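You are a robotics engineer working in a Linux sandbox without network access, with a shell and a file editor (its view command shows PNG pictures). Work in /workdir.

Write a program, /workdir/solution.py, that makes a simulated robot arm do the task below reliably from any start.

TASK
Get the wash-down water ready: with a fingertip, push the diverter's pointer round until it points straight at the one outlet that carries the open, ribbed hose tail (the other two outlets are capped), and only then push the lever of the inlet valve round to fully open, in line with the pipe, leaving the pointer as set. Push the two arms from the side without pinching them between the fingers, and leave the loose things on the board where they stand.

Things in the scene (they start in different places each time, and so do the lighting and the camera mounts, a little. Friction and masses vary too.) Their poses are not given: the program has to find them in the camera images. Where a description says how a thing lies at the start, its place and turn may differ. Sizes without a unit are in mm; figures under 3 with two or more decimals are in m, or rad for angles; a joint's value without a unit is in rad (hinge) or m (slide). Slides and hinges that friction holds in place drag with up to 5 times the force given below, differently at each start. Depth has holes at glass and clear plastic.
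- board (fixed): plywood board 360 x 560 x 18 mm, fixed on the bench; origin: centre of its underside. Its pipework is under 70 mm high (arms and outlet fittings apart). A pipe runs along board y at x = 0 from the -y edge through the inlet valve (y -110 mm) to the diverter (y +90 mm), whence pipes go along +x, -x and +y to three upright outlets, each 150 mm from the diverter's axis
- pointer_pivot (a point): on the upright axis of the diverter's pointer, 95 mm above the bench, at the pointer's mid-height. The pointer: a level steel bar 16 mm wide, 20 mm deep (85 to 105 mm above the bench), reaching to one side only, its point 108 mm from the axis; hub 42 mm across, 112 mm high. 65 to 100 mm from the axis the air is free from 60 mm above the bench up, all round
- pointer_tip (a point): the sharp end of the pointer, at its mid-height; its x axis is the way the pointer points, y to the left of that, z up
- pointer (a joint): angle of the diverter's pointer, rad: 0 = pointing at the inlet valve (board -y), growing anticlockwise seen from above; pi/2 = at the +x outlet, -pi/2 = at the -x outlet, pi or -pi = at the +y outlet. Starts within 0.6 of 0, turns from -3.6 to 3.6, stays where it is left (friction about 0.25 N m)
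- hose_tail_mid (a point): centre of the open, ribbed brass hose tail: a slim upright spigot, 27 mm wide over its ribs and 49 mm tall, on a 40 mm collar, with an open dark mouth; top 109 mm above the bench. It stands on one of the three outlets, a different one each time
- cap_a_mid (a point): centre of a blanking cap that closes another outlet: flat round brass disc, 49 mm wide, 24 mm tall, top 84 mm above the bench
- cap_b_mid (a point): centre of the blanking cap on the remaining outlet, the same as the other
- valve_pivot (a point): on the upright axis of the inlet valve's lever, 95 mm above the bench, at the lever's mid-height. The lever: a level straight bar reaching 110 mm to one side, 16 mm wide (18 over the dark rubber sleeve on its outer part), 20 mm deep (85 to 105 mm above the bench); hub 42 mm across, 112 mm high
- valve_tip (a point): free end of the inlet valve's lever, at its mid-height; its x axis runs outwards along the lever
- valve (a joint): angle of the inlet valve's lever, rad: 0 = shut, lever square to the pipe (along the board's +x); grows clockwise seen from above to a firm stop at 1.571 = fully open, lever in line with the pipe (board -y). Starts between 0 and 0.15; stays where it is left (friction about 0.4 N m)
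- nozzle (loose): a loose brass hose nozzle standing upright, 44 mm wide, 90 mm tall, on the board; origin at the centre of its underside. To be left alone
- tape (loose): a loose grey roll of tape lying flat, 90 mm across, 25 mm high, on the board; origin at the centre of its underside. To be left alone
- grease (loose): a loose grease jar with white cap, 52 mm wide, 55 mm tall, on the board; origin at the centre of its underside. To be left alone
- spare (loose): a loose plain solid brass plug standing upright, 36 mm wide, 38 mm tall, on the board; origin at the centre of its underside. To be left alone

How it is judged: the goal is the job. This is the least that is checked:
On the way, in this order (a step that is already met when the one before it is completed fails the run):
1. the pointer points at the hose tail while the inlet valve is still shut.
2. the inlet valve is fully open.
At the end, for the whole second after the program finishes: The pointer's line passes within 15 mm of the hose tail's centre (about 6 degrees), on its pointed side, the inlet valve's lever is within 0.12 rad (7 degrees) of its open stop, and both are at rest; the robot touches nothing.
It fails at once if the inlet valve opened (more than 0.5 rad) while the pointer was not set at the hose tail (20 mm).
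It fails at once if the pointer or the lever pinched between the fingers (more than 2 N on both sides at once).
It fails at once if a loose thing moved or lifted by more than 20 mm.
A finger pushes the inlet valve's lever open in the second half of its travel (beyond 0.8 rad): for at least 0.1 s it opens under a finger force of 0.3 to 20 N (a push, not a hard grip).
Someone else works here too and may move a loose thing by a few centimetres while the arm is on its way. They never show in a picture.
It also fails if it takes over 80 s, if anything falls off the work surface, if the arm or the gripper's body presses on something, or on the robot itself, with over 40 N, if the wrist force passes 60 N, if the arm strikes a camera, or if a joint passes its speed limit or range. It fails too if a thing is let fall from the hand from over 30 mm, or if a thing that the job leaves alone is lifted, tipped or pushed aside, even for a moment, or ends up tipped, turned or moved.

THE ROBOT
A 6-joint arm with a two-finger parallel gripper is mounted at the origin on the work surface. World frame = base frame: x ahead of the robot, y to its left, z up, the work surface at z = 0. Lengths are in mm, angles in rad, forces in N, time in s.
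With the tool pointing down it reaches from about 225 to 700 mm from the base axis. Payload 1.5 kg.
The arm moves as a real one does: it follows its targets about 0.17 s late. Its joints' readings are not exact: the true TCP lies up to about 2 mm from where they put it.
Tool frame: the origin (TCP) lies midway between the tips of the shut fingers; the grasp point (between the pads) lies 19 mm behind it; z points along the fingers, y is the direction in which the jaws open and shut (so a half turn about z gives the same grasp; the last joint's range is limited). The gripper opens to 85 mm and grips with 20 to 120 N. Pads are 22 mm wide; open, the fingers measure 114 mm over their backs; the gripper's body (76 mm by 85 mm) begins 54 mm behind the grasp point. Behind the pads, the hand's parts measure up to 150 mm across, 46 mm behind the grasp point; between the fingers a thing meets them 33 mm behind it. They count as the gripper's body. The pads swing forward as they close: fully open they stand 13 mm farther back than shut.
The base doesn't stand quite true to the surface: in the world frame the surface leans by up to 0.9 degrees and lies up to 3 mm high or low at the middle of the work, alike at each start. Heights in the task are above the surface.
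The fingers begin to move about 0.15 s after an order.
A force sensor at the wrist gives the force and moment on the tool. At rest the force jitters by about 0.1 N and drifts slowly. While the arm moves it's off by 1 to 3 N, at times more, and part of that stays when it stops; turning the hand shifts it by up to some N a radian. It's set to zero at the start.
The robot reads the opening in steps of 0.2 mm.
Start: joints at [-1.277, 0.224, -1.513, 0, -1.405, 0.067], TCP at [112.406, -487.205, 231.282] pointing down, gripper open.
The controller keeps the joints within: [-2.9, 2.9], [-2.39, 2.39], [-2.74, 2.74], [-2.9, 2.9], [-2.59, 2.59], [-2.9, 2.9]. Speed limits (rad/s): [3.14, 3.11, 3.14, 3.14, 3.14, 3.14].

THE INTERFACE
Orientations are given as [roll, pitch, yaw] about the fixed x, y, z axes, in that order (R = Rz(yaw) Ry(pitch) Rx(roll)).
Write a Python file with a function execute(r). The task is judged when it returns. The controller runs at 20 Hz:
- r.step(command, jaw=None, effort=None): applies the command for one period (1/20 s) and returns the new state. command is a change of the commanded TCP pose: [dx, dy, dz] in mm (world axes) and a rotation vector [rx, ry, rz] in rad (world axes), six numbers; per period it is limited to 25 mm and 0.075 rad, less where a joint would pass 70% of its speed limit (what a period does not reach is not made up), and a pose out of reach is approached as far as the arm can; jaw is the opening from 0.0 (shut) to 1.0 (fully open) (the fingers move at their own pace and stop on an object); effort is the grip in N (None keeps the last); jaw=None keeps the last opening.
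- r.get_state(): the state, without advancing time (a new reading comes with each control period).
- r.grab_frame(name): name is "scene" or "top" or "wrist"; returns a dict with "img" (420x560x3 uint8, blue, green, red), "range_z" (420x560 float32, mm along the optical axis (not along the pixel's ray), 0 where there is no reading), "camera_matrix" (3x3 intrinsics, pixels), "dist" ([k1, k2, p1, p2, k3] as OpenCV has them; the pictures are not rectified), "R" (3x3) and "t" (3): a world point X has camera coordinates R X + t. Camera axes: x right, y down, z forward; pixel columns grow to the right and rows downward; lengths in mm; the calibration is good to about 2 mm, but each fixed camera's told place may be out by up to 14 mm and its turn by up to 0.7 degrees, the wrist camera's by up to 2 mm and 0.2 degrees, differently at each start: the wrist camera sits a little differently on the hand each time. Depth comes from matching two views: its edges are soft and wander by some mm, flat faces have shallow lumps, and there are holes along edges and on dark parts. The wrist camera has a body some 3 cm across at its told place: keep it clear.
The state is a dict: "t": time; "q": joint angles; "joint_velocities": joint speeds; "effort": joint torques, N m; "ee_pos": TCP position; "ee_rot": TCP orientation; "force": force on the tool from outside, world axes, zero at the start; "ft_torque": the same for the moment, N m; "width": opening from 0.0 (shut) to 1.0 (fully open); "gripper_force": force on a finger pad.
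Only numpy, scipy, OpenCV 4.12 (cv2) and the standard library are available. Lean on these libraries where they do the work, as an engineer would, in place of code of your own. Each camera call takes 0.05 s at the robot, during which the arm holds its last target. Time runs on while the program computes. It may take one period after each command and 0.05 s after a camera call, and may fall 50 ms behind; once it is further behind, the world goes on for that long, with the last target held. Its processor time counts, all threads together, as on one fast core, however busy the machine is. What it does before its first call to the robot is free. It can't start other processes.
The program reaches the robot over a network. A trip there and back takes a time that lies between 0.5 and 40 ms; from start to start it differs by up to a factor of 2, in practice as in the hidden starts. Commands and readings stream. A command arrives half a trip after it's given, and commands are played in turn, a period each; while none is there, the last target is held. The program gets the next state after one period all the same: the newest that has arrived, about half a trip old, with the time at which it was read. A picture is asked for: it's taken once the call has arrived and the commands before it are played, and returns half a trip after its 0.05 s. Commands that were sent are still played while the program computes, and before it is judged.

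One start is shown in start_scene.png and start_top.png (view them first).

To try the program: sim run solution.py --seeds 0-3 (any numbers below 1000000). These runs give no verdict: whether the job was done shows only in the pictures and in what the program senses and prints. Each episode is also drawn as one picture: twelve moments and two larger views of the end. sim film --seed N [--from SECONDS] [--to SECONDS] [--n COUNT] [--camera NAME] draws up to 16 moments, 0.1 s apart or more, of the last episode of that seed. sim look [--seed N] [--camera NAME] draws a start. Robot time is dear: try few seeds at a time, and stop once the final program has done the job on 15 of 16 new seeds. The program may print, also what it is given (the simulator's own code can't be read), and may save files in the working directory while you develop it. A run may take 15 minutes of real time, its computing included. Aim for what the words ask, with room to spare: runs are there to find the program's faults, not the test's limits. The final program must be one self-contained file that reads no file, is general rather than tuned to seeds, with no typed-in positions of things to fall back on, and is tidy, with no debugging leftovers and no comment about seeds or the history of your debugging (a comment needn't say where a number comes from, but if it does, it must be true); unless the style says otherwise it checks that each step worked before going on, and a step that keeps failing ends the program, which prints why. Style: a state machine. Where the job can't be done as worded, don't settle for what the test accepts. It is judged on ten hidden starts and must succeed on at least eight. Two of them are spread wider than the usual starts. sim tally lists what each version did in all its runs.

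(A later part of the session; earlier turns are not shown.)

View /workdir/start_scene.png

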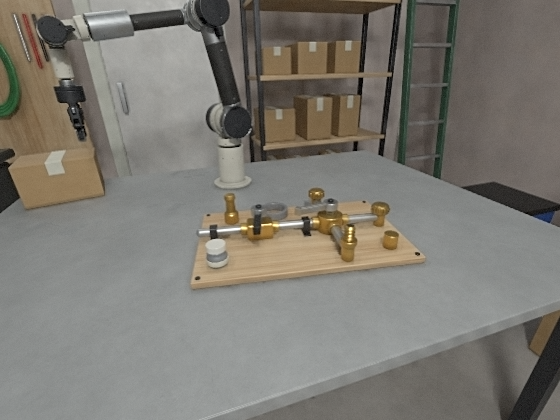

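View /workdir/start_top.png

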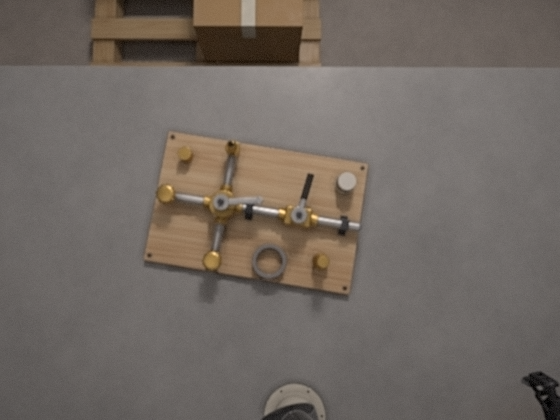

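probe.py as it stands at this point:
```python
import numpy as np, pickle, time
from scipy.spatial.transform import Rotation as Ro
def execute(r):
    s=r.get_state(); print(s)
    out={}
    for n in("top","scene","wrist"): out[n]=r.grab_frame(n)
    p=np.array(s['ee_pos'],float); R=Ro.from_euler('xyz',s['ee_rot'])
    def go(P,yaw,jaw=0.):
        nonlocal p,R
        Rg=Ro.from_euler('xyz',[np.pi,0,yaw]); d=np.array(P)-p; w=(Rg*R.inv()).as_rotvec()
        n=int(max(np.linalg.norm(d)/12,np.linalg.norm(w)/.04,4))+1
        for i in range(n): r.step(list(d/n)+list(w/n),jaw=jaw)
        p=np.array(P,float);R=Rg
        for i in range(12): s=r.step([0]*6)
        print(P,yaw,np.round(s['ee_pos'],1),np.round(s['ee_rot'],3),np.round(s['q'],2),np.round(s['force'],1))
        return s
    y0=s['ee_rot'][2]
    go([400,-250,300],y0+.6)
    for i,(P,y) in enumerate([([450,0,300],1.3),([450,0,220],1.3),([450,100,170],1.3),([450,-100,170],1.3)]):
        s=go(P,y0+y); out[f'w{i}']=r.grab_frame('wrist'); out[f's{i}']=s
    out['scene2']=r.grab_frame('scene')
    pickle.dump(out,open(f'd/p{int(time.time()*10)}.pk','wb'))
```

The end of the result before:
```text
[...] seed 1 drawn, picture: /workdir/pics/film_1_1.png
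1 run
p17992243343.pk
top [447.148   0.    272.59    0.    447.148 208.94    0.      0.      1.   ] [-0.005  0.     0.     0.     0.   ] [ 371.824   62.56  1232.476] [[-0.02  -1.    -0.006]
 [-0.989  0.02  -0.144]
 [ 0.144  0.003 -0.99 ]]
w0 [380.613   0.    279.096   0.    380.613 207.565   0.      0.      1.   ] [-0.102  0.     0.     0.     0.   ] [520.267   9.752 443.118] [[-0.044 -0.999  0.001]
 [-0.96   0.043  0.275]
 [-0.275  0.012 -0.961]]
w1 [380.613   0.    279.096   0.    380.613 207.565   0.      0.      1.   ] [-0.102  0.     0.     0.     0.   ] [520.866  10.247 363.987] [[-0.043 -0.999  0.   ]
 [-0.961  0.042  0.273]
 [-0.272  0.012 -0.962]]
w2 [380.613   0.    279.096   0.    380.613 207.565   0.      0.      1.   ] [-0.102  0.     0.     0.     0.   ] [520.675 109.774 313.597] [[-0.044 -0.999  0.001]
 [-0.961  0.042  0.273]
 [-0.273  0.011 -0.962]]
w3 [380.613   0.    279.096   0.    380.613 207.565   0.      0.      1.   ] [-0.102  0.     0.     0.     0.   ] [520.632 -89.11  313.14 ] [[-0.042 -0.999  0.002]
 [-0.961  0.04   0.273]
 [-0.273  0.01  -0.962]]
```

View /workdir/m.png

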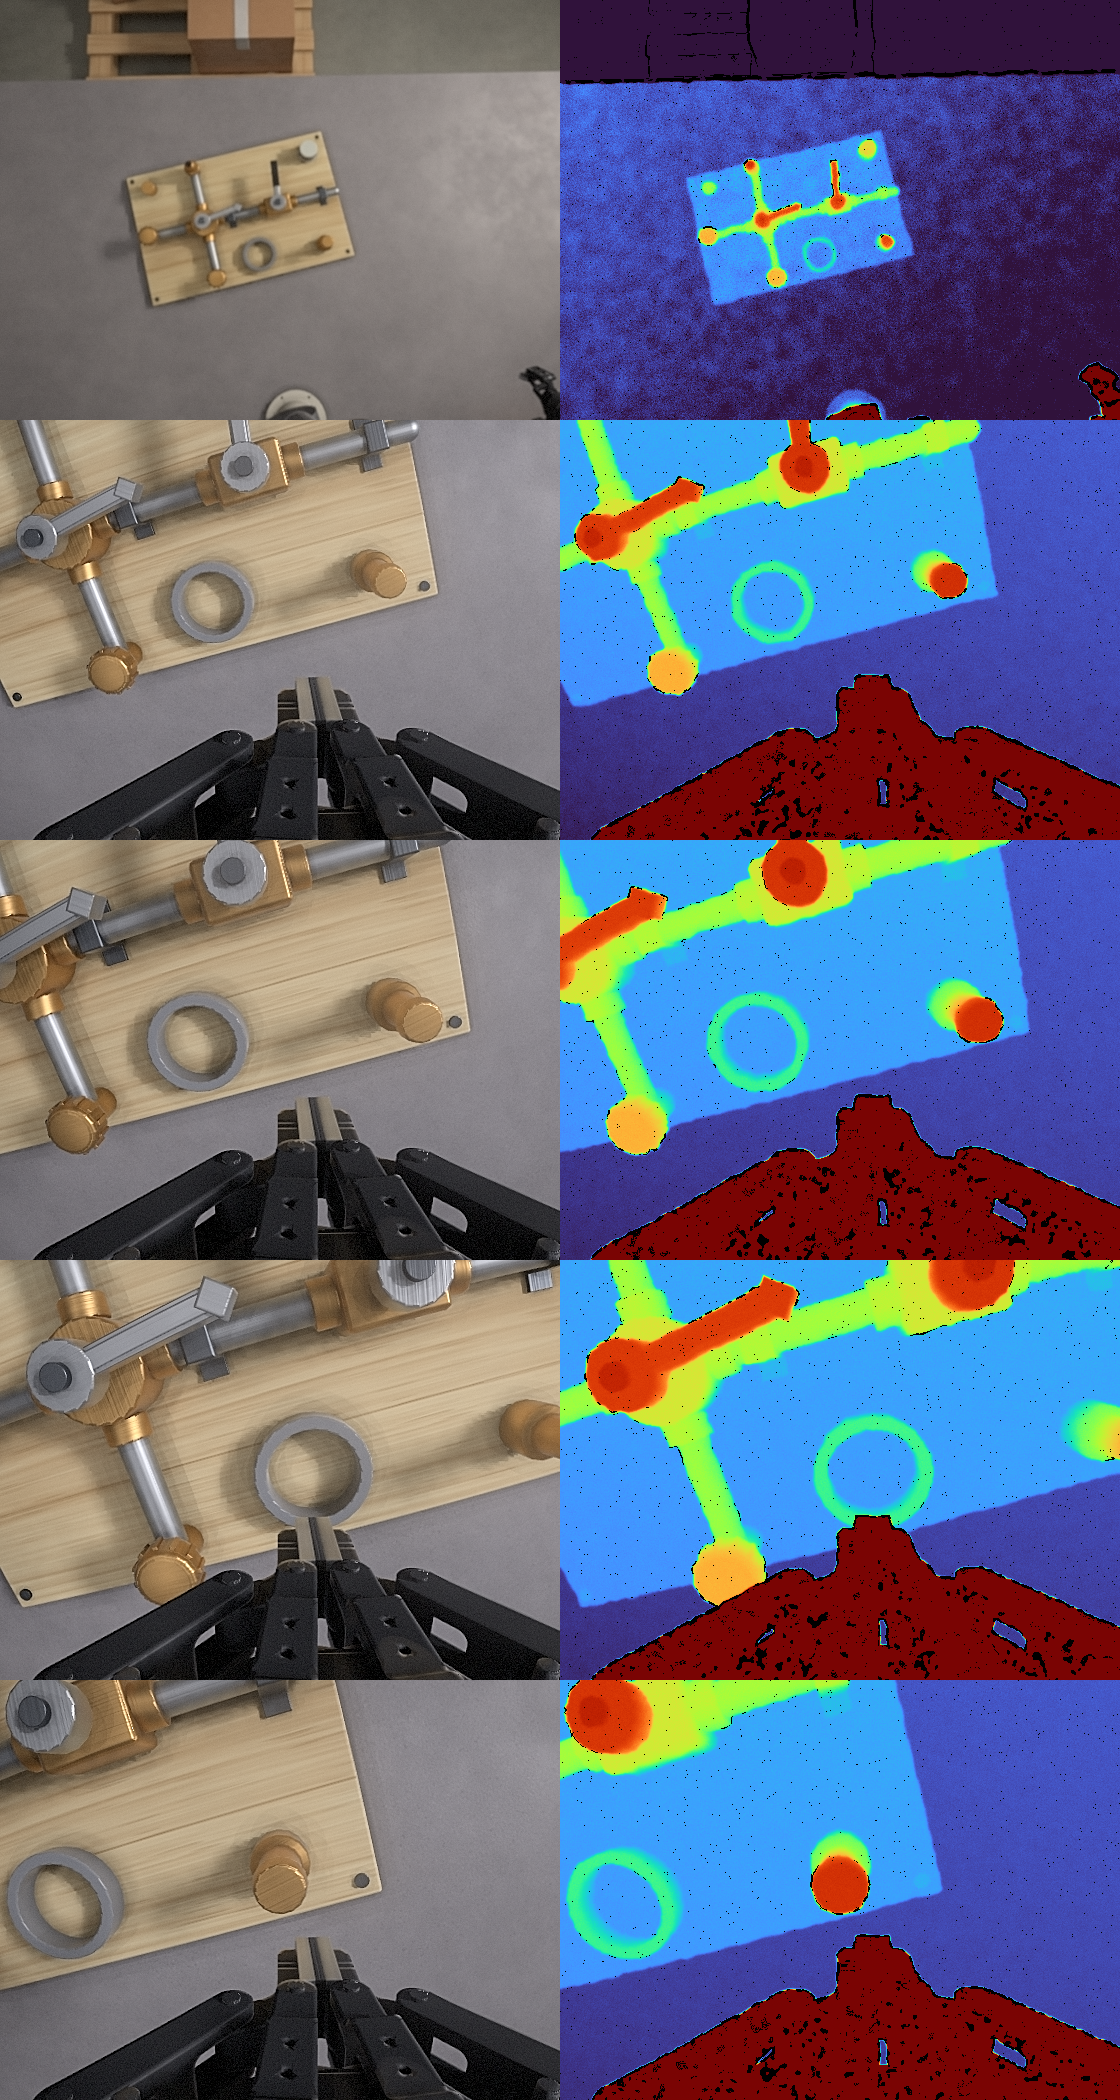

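```bash
cd /workdir; cat > v2.py <<'E'
import pickle,glob,cv2,numpy as np
from scipy.spatial.transform import Rotation as Ro
np.set_printoptions(precision=1,suppress=True)
o=pickle.load(open(sorted(glob.glob('d/p*'))[-1],'rb'))
def cloud(f):
    R=np.array(f['R']);t=np.array(f['t']);K=np.array(f['camera_matrix'])
    u,v=np.meshgrid(np.arange(560.),np.arange(420.))
    n=cv2.undistortPoints(np.stack([u,v],-1).reshape(-1,1,2),K,np.array(f['dist'])).reshape(420,560,2)
    z=f['range_z'];X=(np.dstack([n*z[...,None],z])-t)@R
    return X[z>0],f['img'][z>0]
X,c=cloud(o['w2']);s=o['s2'];T=(X-s['ee_pos'])@Ro.from_euler('xyz',s['ee_rot']).as_matrix()
T=T[T[:,2]<15]
for z in range(4,-80,-4):
    m=T[(T[:,2]<z)&(T[:,2]>z-4)]
    if len(m)>5:print(z,len(m),np.percentile(m[:,1],[1,99]),np.percentile(m[:,0],[2,50,98]))
ims=[]
for k in['w2','w0']:
  X,c=cloud(o[k]);i=np.argsort(X[:,2]);X=X[i];c=c[i];m=X[:,2]<140;X=X[m];c=c[m]
  im=np.zeros((600,1200,3),np.uint8);h=im.copy()
  col=cv2.applyColorMap(np.clip((X[:,2]-60)*255/60,0,255).astype(np.uint8)[:,None],cv2.COLORMAP_TURBO)[:,0]
  for p,cc,hh in zip(X,c,col):
    q=(int((280-p[1])*4),int((570-p[0])*4));cv2.circle(im,q,2,cc.tolist(),-1);cv2.circle(h,q,2,hh.tolist(),-1)
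  ims.append(np.hstack([im[:,:800],h[:,:800]]))
cv2.imwrite('m.png',np.vstack(ims))
E
python3 v2.py
```

View /workdir/m.png

View /workdir/pics/film_1_1.png

```text
4 31 [-76.6  91.4] [-54.8   1.3   7.8]
0 42 [-51.1  47.9] [-43.8   3.3   9.8]
-4 108 [-33.1  68.8] [-47.   10.1  11. ]
-8 268 [-20.5  57.1] [-13.2  10.   11.1]
-12 331 [-17.7  64.6] [-21.8   9.5  10.9]
-16 334 [-24.2  42.9] [-8.5  9.1 11.1]
-20 372 [-36.2  51.1] [-24.4   9.6  10.9]
-24 430 [-39.1  50.8] [-22.4   8.5  10.9]
-28 374 [-45.   51.2] [-28.   10.   10.9]
-32 346 [-45.1  65.6] [-23.9  10.2  11.2]
-36 766 [-39.3  45.4] [-17.7   7.2  11.3]
-40 546 [-44.3  39.6] [-15.8   9.   12.9]
-44 1348 [-36.5  41.4] [-12.   11.1  13.5]
-48 1944 [-35.4  40.4] [-10.1  11.2  13.2]
-52 2951 [-37.1  37.6] [-9.3 11.1 13. ]
-56 3906 [-38.1  37.8] [-8.8  5.8 12.4]
-60 2245 [-42.2  42.1] [-8.8 11.1 14.2]
-64 2679 [-46.4  45.4] [-8.3 11.5 16.8]
-68 3920 [-48.7  46.3] [-2.9 11.6 17.2]
-72 4741 [-51.4  49.1] [-2.  11.3 17.2]
-76 4629 [-54.8  48.7] [ 1.6 11.5 17.2]
```

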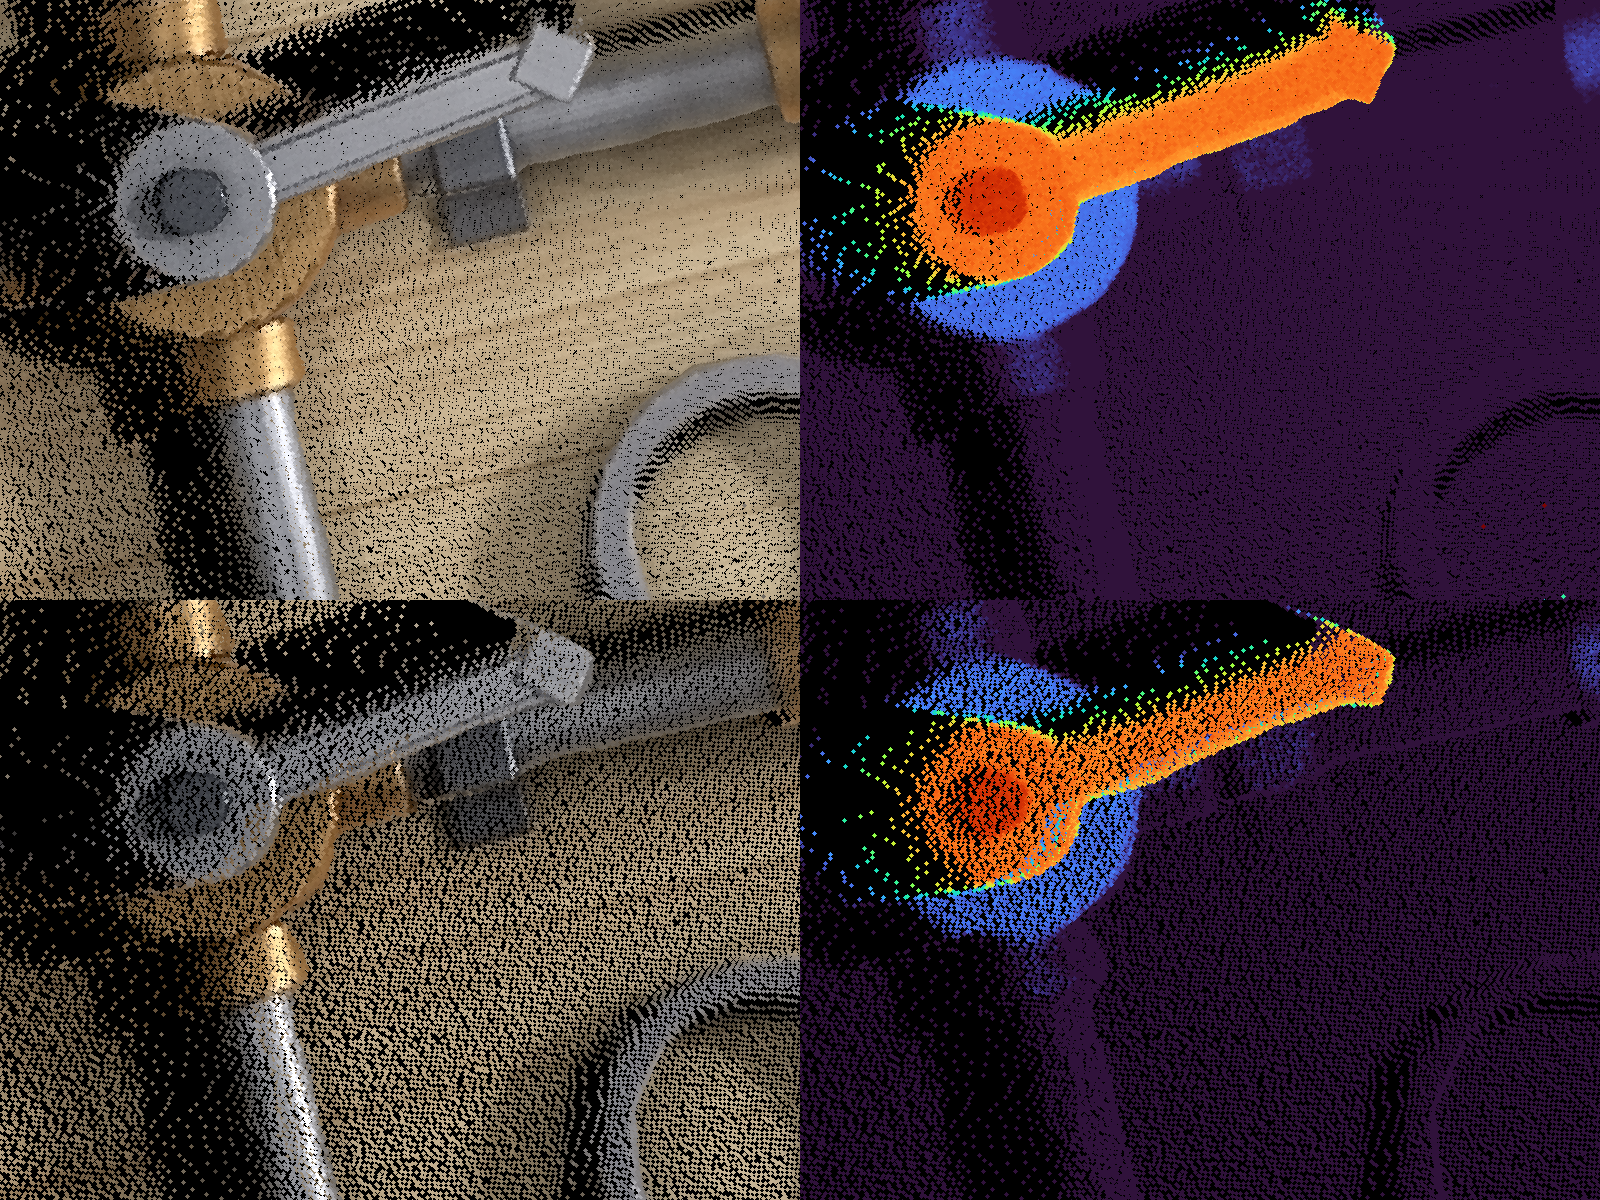

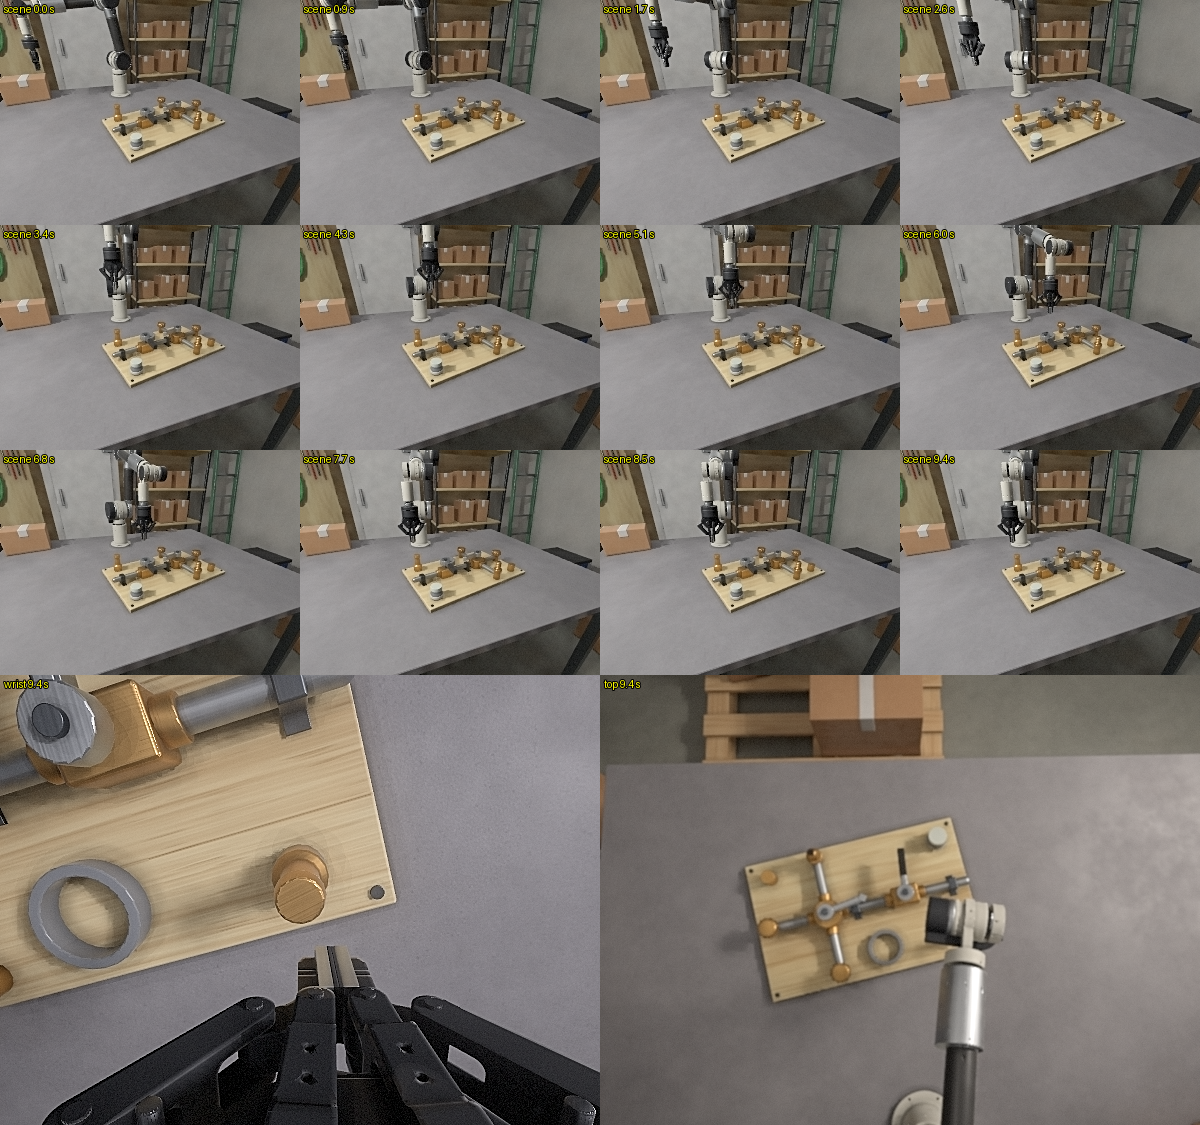

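```bash
cd /workdir; cat >> v2.py <<'E'
np.set_printoptions(precision=3)
S=[(o[f's{i}']['q'],o[f's{i}']['ee_pos']) for i in range(4)]+[([-1.27738783,.224363727,-1.51387196,0,-1.40459639,0],[112.3668,-486.9337,230.7136])]
from scipy.optimize import least_squares
def res(x):
    e=[]
    for q,p in S:
        a=q[1];b=q[1]-q[2]
        rr=x[0]*np.sin(a)+x[1]*np.sin(b);z=x[2]+x[0]*np.cos(a)+x[1]*np.cos(b)
        e+=[rr*np.cos(q[0])-x[3]*np.sin(q[0])-p[0],rr*np.sin(q[0])+x[3]*np.cos(q[0])-p[1],z-p[2]]
    return e
f=least_squares(res,[400,400,0,0]);print(f.x,f.fun)
for z in(85,130,200,250,300):print(z,np.sqrt((f.x[0]+f.x[1])**2-(z-f.x[2])**2))
im=o['w1']['img'][240:340,250:380]
m=(abs(T[:,1])<45)&(T[:,2]>-60)&(T[:,0]>5)&(T[:,0]<15)
g=np.zeros((800,900,3),np.uint8)
for k in range(-40,41,10):cv2.line(g,(450+k*10,0),(450+k*10,800),(0,90,0));cv2.line(g,(0,500+k*10),(900,500+k*10),(0,90,0))
for p in T[m]:cv2.circle(g,(int(450+p[1]*10),int(100-p[2]*10)),2,(255,255,255),-1)
cv2.imwrite('m.png',np.hstack([cv2.resize((255*(im/255)**.6).astype(np.uint8),None,fx=8,fy=8,interpolation=cv2.INTER_CUBIC),g]))
E
python3 v2.py | tail -8
```

View /workdir/m.png

```text
-76 4629 [-54.8  48.7] [ 1.6 11.5 17.2]
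[355.44  426.109 -44.734 -33.373] [ 0.599 -0.065  0.121 -0.425 -0.139  0.002 -0.282  0.085 -0.095 -0.583
  0.249 -0.097  0.072 -0.614  0.069]
85 770.7063885627376
130 761.7659140727611
200 742.2429489348608
250 723.8447548341795
300 701.4113364912122
```

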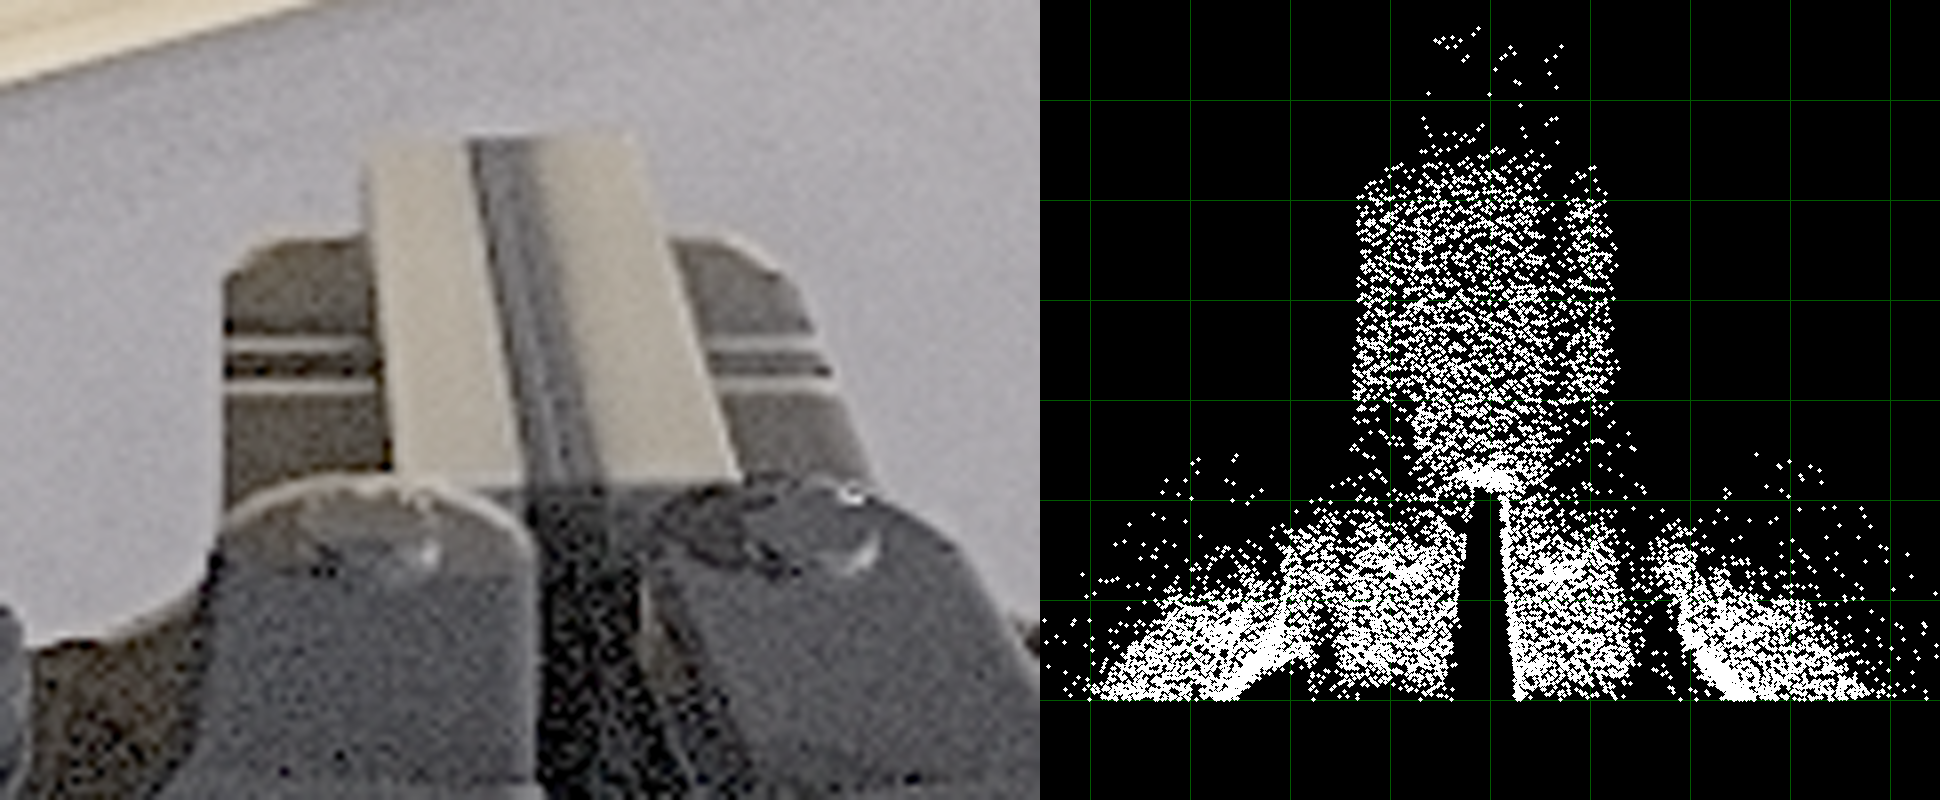

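```bash
cd /workdir; cat > solution.py <<'E'
"""Set the diverter's pointer at the hose tail, then open the inlet valve.

The top camera finds the board; the wrist camera measures the arms and the hose
tail by their height.  Each arm is pushed along its arc with the back of one
finger of the shut gripper and is then measured again.  Units: mm, rad, N, s.
"""
from collections import Counter
from dataclasses import dataclass

import cv2
import numpy as np
from scipy import ndimage
from scipy.optimize import least_squares
from scipy.spatial.transform import Rotation

# The board, in its own frame; heights are above the bench.
BOARD_SIZE = np.array([360.0, 560.0])
BOARD_TOP = 18.0
DIVERTER = np.array([0.0, 90.0])
VALVE = np.array([0.0, -110.0])
OUTLETS = {"+x": DIVERTER + (150, 0), "-x": DIVERTER + (-150, 0), "+y": DIVERTER + (0, 150)}
HUB_RADIUS = 21.0
TALL_BAND = (99.0, 122.0)       # holds the tops of the arms, the hose tail and the nozzle
OUTLINE_HEIGHT = 103.0

# The hand.
PERIOD = 0.05
FINGER_BACK = 13.0              # from the TCP to the back of a shut finger
GRIP = 60.0
PUSH_HEIGHT = 85.0              # fingertip level with the arms' underside
HOVER_HEIGHT = 140.0
VIEW_HEIGHT = 280.0
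VIEW_AHEAD = 30.0               # middle of the wrist camera's free view, along tool x
VIEW_REACH = 680.0
STAND_OFF = 9.0                 # gap between finger and arm going down and coming up
WRIST_RANGE = 2.8

# Speeds (mm/s, rad/s), forces and tolerances.
TRAVEL_SPEED, TURN_SPEED = 300.0, 1.2
DESCENT_SPEED, TOUCH_SPEED, PUSH_SPEED, CREEP_SPEED = 60.0, 20.0, 55.0, 5.0
BUMP_FORCE, JAM_FORCE, STOP_RISE = 10.0, 38.0, 5.0
POINTER_TOLERANCE, VALVE_TOLERANCE = 0.03, 0.04
POINTER_SET_LIMIT = 0.07        # for the last look, with the valve open
VALVE_SHUT_LIMIT = 0.3
STOP_SEARCH = 0.08              # the stop is felt for within this angle of the pipe's line
MAX_FAILURES, MAX_PUSHES = 3, 4
TIME_LIMIT = 72.0


class StepFailed(Exception):
    """A step did not work; the message says why."""


@dataclass(frozen=True)
class ArmKind:
    name: str
    half_width: float
    push_radius: float
    lead: float                 # hand turned this far ahead, so the finger's outer edge bears


# The pointer is pushed inside its arrow head, the stiffer lever at its very end.
POINTER = ArmKind("pointer", 8.0, 70.0, 0.0)
LEVER = ArmKind("lever", 9.0, 100.0, 0.06)


def wrap(angle):
    return (angle + np.pi) % (2 * np.pi) - np.pi


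def unit(angle):
    return np.array([np.cos(angle), np.sin(angle)])


def bearing(vector):
    return np.arctan2(vector[1], vector[0])


def turn(points, angle):
    c, s = np.cos(angle), np.sin(angle)
    return np.asarray(points) @ np.array([[c, s], [-s, c]])


# ------------------------------------------------------------------ perception

@dataclass
class Board:
    centre: np.ndarray
    yaw: float

    def to_world(self, point):
        return self.centre + turn(point, self.yaw)

    def contains(self, xy, margin):
        return np.all(np.abs(turn(xy - self.centre, -self.yaw)) < BOARD_SIZE / 2 - margin, axis=-1)


@dataclass
class Arm:
    """A measured pointer or lever, with the bench under it and the tall things round it."""
    kind: ArmKind
    pivot: np.ndarray
    angle: float
    bench: np.ndarray
    obstacles: np.ndarray

    def finger_pose(self, angle, sense, gap=0.0, height=PUSH_HEIGHT):
        """TCP x, y, z and yaw that put a finger `gap` behind the arm when that lies at `angle`."""
        behind = self.kind.half_width + FINGER_BACK + gap
        xy = self.pivot + turn([self.kind.push_radius, -sense * behind], angle)
        return np.array([*xy, self.bench @ [*xy, 1.0] + height, angle + sense * self.kind.lead])


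class View:
    """One depth picture as world points, with their heights above the bench."""

    def __init__(self, frame, board=None):
        depth = np.asarray(frame["range_z"], np.float32)
        if np.mean(depth > 0) < 0.3:
            raise StepFailed("the camera gives no depth")
        nearest = ndimage.distance_transform_edt(depth <= 0, return_distances=False, return_indices=True)
        depth = cv2.medianBlur(depth[tuple(nearest)], 3)
        pixels = np.indices(depth.shape)[::-1].reshape(2, -1).T.astype(np.float32)
        flat = cv2.undistortPoints(pixels[:, None].copy(), np.asarray(frame["camera_matrix"], float),
                                   np.asarray(frame["dist"], float)).reshape(*depth.shape, 2)
        rotation = np.asarray(frame["R"], float)
        self.origin = -rotation.T @ np.asarray(frame["t"], float)
        self.rays = np.dstack([flat, np.ones_like(depth)]) @ rotation
        self.points = self.origin + self.rays * depth[..., None]
        self.bench = self._fit_bench(board)
        self.height = self.points[..., 2] - self.points[..., :2] @ self.bench[:2] - self.bench[2]

    def _fit_bench(self, board):
        """The bench as z = a x + b y + c, taken from the board's face once its place is known."""
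        points = self.points[::4, ::4].reshape(-1, 3)
        keep = np.abs(points[:, 2]) < 45
        if board is not None:
            keep &= board.contains(points[:, :2], 25)
        if keep.sum() < 300:
            raise StepFailed("too little of the work surface is in view")
        design, z = np.c_[points[keep, :2], np.ones(keep.sum())], points[keep, 2]
        plane = np.array([0.0, 0.0, np.median(z)])
        for band in (12, 8, 5, 4, 3):
            near = np.abs(design @ plane - z) < band
            plane = np.linalg.lstsq(design[near], z[near], rcond=None)[0]
        return plane - [0, 0, 0 if board is None else BOARD_TOP]

    def _on_outline_plane(self, rows, cols):
        normal = np.array([-self.bench[0], -self.bench[1], 1.0])
        rays = self.rays[rows, cols]
        along = (self.bench[2] + OUTLINE_HEIGHT - normal @ self.origin) / (rays @ normal)
        return self.origin[:2] + rays[..., :2] * along[..., None]

    def tall_things(self):
        """(outline, middle of the widest part) of each thing that is as tall as the arms."""
        mask = ((self.height > TALL_BAND[0]) & (self.height < TALL_BAND[1])).astype(np.uint8)
        hand = cv2.dilate((self.height > HOVER_HEIGHT).astype(np.uint8), np.ones((9, 9), np.uint8))
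        mask = cv2.morphologyEx(mask & ~hand, cv2.MORPH_CLOSE, np.ones((3, 3), np.uint8))
        things = []
        for contour in cv2.findContours(mask, cv2.RETR_EXTERNAL, cv2.CHAIN_APPROX_NONE)[0]:
            if cv2.contourArea(contour) < 60:
                continue
            filled = cv2.drawContours(np.zeros_like(mask), [contour], 0, 1, cv2.FILLED)
            col, row = cv2.minMaxLoc(cv2.distanceTransform(filled, cv2.DIST_L2, 5))[3]
            things.append((self._on_outline_plane(contour[:, 0, 1], contour[:, 0, 0]),
                           self._on_outline_plane(row, col)))
        return things

    def top_height(self, xy, radius):
        near = np.linalg.norm(self.points[..., :2] - xy, axis=-1) < radius
        return np.percentile(self.height[near], 90) if near.any() else 0.0


def find_board(view):
    """The board's pose, and the names of its outlets from the tallest down."""
    height = cv2.medianBlur(view.height.astype(np.float32), 5)
    raised = cv2.morphologyEx((height > BOARD_TOP / 2).astype(np.uint8), cv2.MORPH_OPEN,
                              np.ones((7, 7), np.uint8))
    count, labels = cv2.connectedComponents(raised)
    for label in range(1, count):
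        face = view.points[(labels == label) & (height < BOARD_TOP + 9)]
        if len(face) < 2000:
            continue
        centre, size, degrees = cv2.minAreaRect(face[:, :2].astype(np.float32))
        if np.abs(np.sort(size) - BOARD_SIZE).max() > 45:
            continue
        yaw = np.radians(degrees) + (np.pi / 2 if size[0] > size[1] else 0.0)
        for board in (Board(np.array(centre), wrap(yaw + flip)) for flip in (0, np.pi)):
            tops = {name: view.top_height(board.to_world(at), 22) for name, at in OUTLETS.items()}
            if min(tops.values()) > 68:
                return board, sorted(tops, key=tops.get, reverse=True)
    raise StepFailed("no board with three outlets in the top picture")


def find_arm(view, kind, expected):
    """Fit a round hub with one straight bar to the outline nearest the expected pivot."""
    things = sorted(view.tall_things(), key=lambda thing: np.linalg.norm(thing[1] - expected))
    if not things or np.linalg.norm(things[0][1] - expected) > 50:
        raise StepFailed(f"the {kind.name}'s hub is not in view")
    outline, hub = things[0]
    radius = np.linalg.norm(outline - hub, axis=1)
    outline, radius = (values[radius < kind.push_radius + 4] for values in (outline, radius))
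    on_bar = radius > HUB_RADIUS + 14
    if on_bar.sum() < 30:
        raise StepFailed(f"the {kind.name}'s bar is not in view")

    def misfit(model):
        x, y, angle, hub_radius, half_width = model
        along, across = turn(outline - (x, y), -angle).T
        return np.minimum(np.hypot(along, across) - hub_radius,
                          np.hypot(np.minimum(along, 0), across) - half_width)

    guess = [*hub, bearing(outline[on_bar].mean(axis=0) - hub), HUB_RADIUS, kind.half_width]
    fit = least_squares(misfit, guess, loss="cauchy", x_scale=[1, 1, 0.02, 1, 1])
    if (np.mean(np.abs(fit.fun) < 2.0) < 0.7 or abs(fit.x[3] - HUB_RADIUS) > 4
            or abs(fit.x[4] - kind.half_width) > 3.5):
        raise StepFailed(f"the outline does not match the {kind.name}")
    others = [points for points, _ in things[1:]]
    obstacles = np.vstack(others) if others else np.empty((0, 2))
    along, across = turn(obstacles - fit.x[:2], -fit.x[2]).T
    off_bar = (along < 0) | (along > 120) | (np.abs(across) > 16)
    return Arm(kind, fit.x[:2], fit.x[2], view.bench, obstacles[off_bar])


def find_hose_tail(view, expected):
    """The centre of a tall, slim spigot at the outlet, or None: a cap is too low to show."""
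    outlines = [points for points, middle in view.tall_things() if np.linalg.norm(middle - expected) < 22]
    if not outlines:
        return None
    centre, radius = cv2.minEnclosingCircle(np.vstack(outlines).astype(np.float32))
    return np.array(centre) if 8 < radius < 19 else None


# ---------------------------------------------------------------------- motion

class Hand:
    """Moves the shut gripper, pointing down; a pose is TCP x, y, z and an unwrapped yaw."""

    def __init__(self, robot):
        self.robot = robot
        self.state = robot.get_state()
        self.pose = np.array([*self.state["ee_pos"], self.state["ee_rot"][2]], float)
        self.force_zero = np.zeros(3)
        self.way_out = None         # pose to back off to before rising from between the fittings

    @property
    def force(self):
        return np.asarray(self.state["force"]) - self.force_zero

    def zero_force(self):
        self.force_zero = np.array(self.state["force"], float)

    def step(self, pose, force_limit=JAM_FORCE):
        dx, dy, dz, dyaw = pose - self.pose
        self.state = self.robot.step([dx, dy, dz, 0.0, 0.0, dyaw], jaw=0.0, effort=GRIP)
        self.pose = np.array(pose, float)
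        if np.linalg.norm(self.force) > force_limit:
            raise StepFailed(f"the hand met {np.linalg.norm(self.force):.0f} N")

    def hold(self, seconds, force_limit=JAM_FORCE):
        for _ in range(round(seconds / PERIOD)):
            self.step(self.pose, force_limit)

    @staticmethod
    def progress(seconds, ramp=0.35):
        """Share of a move done after each period; `seconds` is its length at full speed."""
        cruise = np.ones(max(1, int(np.ceil(seconds / PERIOD))))
        speed = np.convolve(cruise, np.hanning(round(ramp / PERIOD) + 2)[1:-1])
        return np.cumsum(speed) / speed.sum()

    def move(self, goal, speed=TRAVEL_SPEED, force_limit=JAM_FORCE):
        start, change = self.pose, goal - self.pose
        for share in self.progress(max(np.linalg.norm(change[:3]) / speed, abs(change[3]) / TURN_SPEED)):
            self.step(start + share * change, force_limit)

    def go(self, goal):
        """Move through free air, come to rest and check that the hand has arrived."""
        for _ in range(3):
            self.move(goal)
            self.hold(0.45)
            x_axis = Rotation.from_euler("xyz", self.state["ee_rot"]).apply([1, 0, 0])
            miss = np.array([*(self.state["ee_pos"] - goal[:3]), wrap(bearing(x_axis) - goal[3])])
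            if np.linalg.norm(miss[:3]) < 3.0 and abs(miss[3]) < 0.03:
                return
            self.pose = goal + miss
        raise StepFailed(f"the hand cannot reach {np.round(goal[:3])}")

    def withdraw(self):
        """Back away from the arm being pushed, if any, and rise clear of the fittings."""
        if self.way_out is not None:
            self.move(self.way_out, DESCENT_SPEED, np.inf)
            self.move(self.pose + [0, 0, HOVER_HEIGHT - PUSH_HEIGHT, 0], TRAVEL_SPEED / 2, np.inf)
            self.way_out = None


class Push:
    """One push of an arm in one sense (+1 anticlockwise), from its measured angle to `end`."""

    def __init__(self, hand, arm, end):
        self.hand, self.arm = hand, arm
        self.angle = arm.angle
        self.sense = np.sign(end - arm.angle)
        path = np.array([arm.finger_pose(arm.angle, self.sense, STAND_OFF)]
                        + [arm.finger_pose(a, self.sense) for a in np.linspace(arm.angle, end, 40)])
        if (np.linalg.norm(arm.obstacles[:, None] - path[:, :2], axis=-1) < FINGER_BACK + 8).any():
            raise StepFailed(f"something tall stands in the finger's way at the {arm.kind.name}")
        # Either finger can push: take the one that keeps the last joint nearer its middle.
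        wrist = path[:, 3] - np.arctan2(path[:, 1], path[:, 0])
        self.half_turns = -np.pi * np.round((wrist.max() + wrist.min()) / (2 * np.pi))
        if np.abs(wrist + self.half_turns).max() > WRIST_RANGE:
            raise StepFailed(f"the wrist cannot follow the {arm.kind.name}")

    def _pose(self, gap=0.0, height=PUSH_HEIGHT):
        return self.arm.finger_pose(self.angle, self.sense, gap, height) + [0, 0, 0, self.half_turns]

    def _advance(self, angle):
        self.angle = angle
        self.hand.way_out = self._pose(STAND_OFF)
        self.hand.step(self._pose())

    def _resistance(self):
        return -self.sense * self.hand.force[:2] @ unit(self.angle + np.pi / 2)

    def engage(self):
        """Lower the finger beside the arm and bring it up to the arm's side."""
        hand = self.hand
        hand.go(self._pose(STAND_OFF, HOVER_HEIGHT))
        hand.zero_force()
        hand.way_out = self._pose(STAND_OFF, HOVER_HEIGHT)
        hand.move(self._pose(STAND_OFF), DESCENT_SPEED, BUMP_FORCE)
        hand.hold(0.2, BUMP_FORCE)
        hand.way_out = self._pose(STAND_OFF)
        hand.move(self._pose(), TOUCH_SPEED)

    def sweep_to(self, end):
        start = self.angle
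        seconds = abs(end - start) * self.arm.kind.push_radius / PUSH_SPEED
        for share in self.hand.progress(seconds, ramp=0.7):
            self._advance(start + share * (end - start))
        self.hand.hold(0.3)

    def creep_to_stop(self, limit):
        """Creep on until the force rises above the arm's friction; says whether it did."""
        stride = self.sense * CREEP_SPEED * PERIOD / self.arm.kind.push_radius
        forces = []
        for angle in np.arange(self.angle, limit, stride):
            self._advance(angle)
            forces.append(self._resistance())
            if len(forces) > 10 and forces[-1] > np.median(forces[6:]) + STOP_RISE:
                return True
        return False


# --------------------------------------------------------------- state machine

class Job:
    """Each state is a method that does one step, checks it and returns the next state."""

    def __init__(self, robot):
        self.robot = robot
        self.hand = Hand(robot)
        self.board = self.outlets = self.pointer = self.lever = self.hose_tail = None
        self.pushes = Counter()
        self.pointer_sense = 0                      # sense of the push not yet checked
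        self.shortfall = {1: 0.0, -1: 0.0}          # how far pushes in each sense fell short

    def run(self):
        retry_from = {self.push_pointer: self.check_pointer, self.push_lever: self.check_lever}
        failures = Counter()
        state = self.survey
        while state is not None:
            if self.hand.state["t"] > TIME_LIMIT:
                print(f"FAILED: out of time before {state.__name__}")
                return
            try:
                state = state()
            except StepFailed as why:
                self.hand.withdraw()
                failures[state] += 1
                if failures[state] >= MAX_FAILURES:
                    print(f"FAILED in {state.__name__}: {why}")
                    return
                print(f"{state.__name__}: {why}; trying again")
                state = retry_from.get(state, state)
        print("DONE: the pointer is at the hose tail and the inlet valve is open")

    def look_at(self, board_point):
        """A wrist picture centred on a point of the board, or as near as the arm reaches."""
        yaw = wrap(2 * self.board.yaw) / 2
        xy = self.board.to_world(board_point) - VIEW_AHEAD * unit(yaw)
        xy *= min(1.0, VIEW_REACH / np.linalg.norm(xy))
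        self.hand.go(np.array([*xy, VIEW_HEIGHT, yaw]))
        return View(self.robot.grab_frame("wrist"), self.board)

    def measure_arms(self):
        """Measure both arms and take the board's pose from their pivots; returns the valve's angle."""
        view = self.look_at((DIVERTER + VALVE) / 2 + (30, -25))
        pointer = find_arm(view, POINTER, self.board.to_world(DIVERTER))
        lever = find_arm(view, LEVER, self.board.to_world(VALVE))
        pipe = pointer.pivot - lever.pivot
        if abs(np.linalg.norm(pipe) - np.linalg.norm(DIVERTER - VALVE)) > 8:
            raise StepFailed("the two hubs are not the right distance apart")
        yaw = wrap(bearing(pipe) - np.pi / 2)
        self.board = Board(pointer.pivot - turn(DIVERTER, yaw), yaw)
        self.pointer, self.lever = pointer, lever
        return wrap(yaw - lever.angle)

    def measure_aim(self):
        """Measure pointer and hose tail in one picture; returns the turn still to be made."""
        outlet = OUTLETS[self.outlets[0]]
        view = self.look_at((DIVERTER + outlet) / 2)
        tail = find_hose_tail(view, self.board.to_world(outlet))
        if tail is None:
            raise StepFailed("the hose tail is not in view")
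        self.pointer, self.hose_tail = find_arm(view, POINTER, self.board.to_world(DIVERTER)), tail
        return wrap(bearing(tail - self.pointer.pivot) - self.pointer.angle)

    def count_push(self, kind):
        self.pushes[kind] += 1
        if self.pushes[kind] > MAX_PUSHES:
            raise StepFailed(f"the {kind.name} is not in place after {MAX_PUSHES} pushes")

    def survey(self):
        self.board, self.outlets = find_board(View(self.robot.grab_frame("top")))
        return self.inspect

    def inspect(self):
        valve = self.measure_arms()
        if abs(valve) > VALVE_SHUT_LIMIT:
            raise StepFailed(f"the inlet valve is not shut ({valve:.2f} rad)")
        return self.confirm_outlet

    def confirm_outlet(self):
        outlet = OUTLETS[self.outlets[0]]
        self.hose_tail = find_hose_tail(self.look_at((DIVERTER + outlet) / 2), self.board.to_world(outlet))
        if self.hose_tail is None:
            self.outlets.append(self.outlets.pop(0))
            raise StepFailed(f"no hose tail on the {self.outlets[-1]} outlet")
        print(f"hose tail on the {self.outlets[0]} outlet")
        return self.push_pointer

    def push_pointer(self):
        self.count_push(POINTER)
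        to_go = wrap(bearing(self.hose_tail - self.pointer.pivot) - self.pointer.angle)
        sense = 1 if to_go > 0 else -1
        end = self.pointer.angle + to_go + sense * self.shortfall[sense]
        push = Push(self.hand, self.pointer, end)
        push.engage()
        push.sweep_to(end)
        self.hand.withdraw()
        self.pointer_sense = sense
        return self.check_pointer

    def check_pointer(self):
        to_go = self.measure_aim()
        print(f"pointer {np.degrees(to_go):+.1f} deg from the hose tail")
        if abs(to_go) < POINTER_TOLERANCE:
            return self.check_lever
        sense, self.pointer_sense = self.pointer_sense, 0
        if sense:
            self.shortfall[sense] += np.clip(sense * to_go, -POINTER_TOLERANCE / 2, 0.1)
        return self.push_pointer

    def check_lever(self):
        to_go = np.pi / 2 - self.measure_arms()
        print(f"lever {np.degrees(to_go):+.1f} deg from fully open")
        return self.last_look if abs(to_go) < VALVE_TOLERANCE else self.push_lever

    def push_lever(self):
        self.count_push(LEVER)
        in_line = self.lever.angle + wrap(self.board.yaw - np.pi / 2 - self.lever.angle)
        push = Push(self.hand, self.lever, in_line - STOP_SEARCH)
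        push.engage()
        push.sweep_to(min(in_line + STOP_SEARCH, self.lever.angle))
        felt = push.creep_to_stop(in_line - STOP_SEARCH)
        self.hand.withdraw()
        print("felt the valve's stop" if felt else "did not feel the valve's stop")
        return self.check_lever

    def last_look(self):
        to_go = self.measure_aim()
        if abs(to_go) > POINTER_SET_LIMIT:
            raise StepFailed(f"the pointer has moved to {np.degrees(to_go):+.1f} deg from the hose tail")
        print(f"pointer still {np.degrees(to_go):+.1f} deg from the hose tail")
        return None


def execute(r):
    Job(r).run()
E
cat > mkdbg.sh <<'X'
sed 's/^def execute(r):/def execute0(r):/' solution.py > dbg.py
cat >> dbg.py <<'E'

def execute(r):
    import pickle,time
    log={'f':[],'s':[]}
    class P:
        def get_state(s): return r.get_state()
        def step(s,*a,**k):
            st=r.step(*a,**k); log['s'].append((st,j.hand.pose.copy(),j.hand.force_zero.copy(),j.hand.way_out is not None)); return st
        def grab_frame(s,n):
            f=r.grab_frame(n); log['f'].append((n,f,j.board)); return f
    j=Job(P())
    try: j.run()
    finally: pickle.dump(log,open(f'd/r{int(time.time()*10)}.pk','wb'))
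E
X
sh mkdbg.sh
python3 - <<'E'
from solution import *
import pickle,glob
o=pickle.load(open(sorted(glob.glob('d/p*'))[-1],'rb'))
v=View(o['top']);b,n=find_board(v);print(b,n,[v.top_height(b.to_world(a),22) for a in OUTLETS.values()],b.to_world(DIVERTER))
for k in('w0','w2'):
    v=View(o[k],b);a=find_arm(v,POINTER,b.to_world(DIVERTER));print(a.pivot,a.angle,a.bench,v.top_height(a.pivot+60*unit(a.angle),5))
E
```

```text
Board(centre=array([538.06317139, 161.16920471]), yaw=np.float64(0.22597517731616223)) ['+x', '-x', '+y'] [np.float64(106.4086985271984), np.float64(85.06334460105181), np.float64(83.81673532430682)] [517.89805462 248.88105149]
[518.79339952 230.31065224] -1.20831289555294 [ 1.39926574e-02 -4.64591223e-03 -5.83072337e+00] 105.38912993439753
[519.6873738  231.70765747] -1.2147729844679718 [ 1.46623083e-02 -4.60642347e-03 -6.15833008e+00] 105.09243988132599
```

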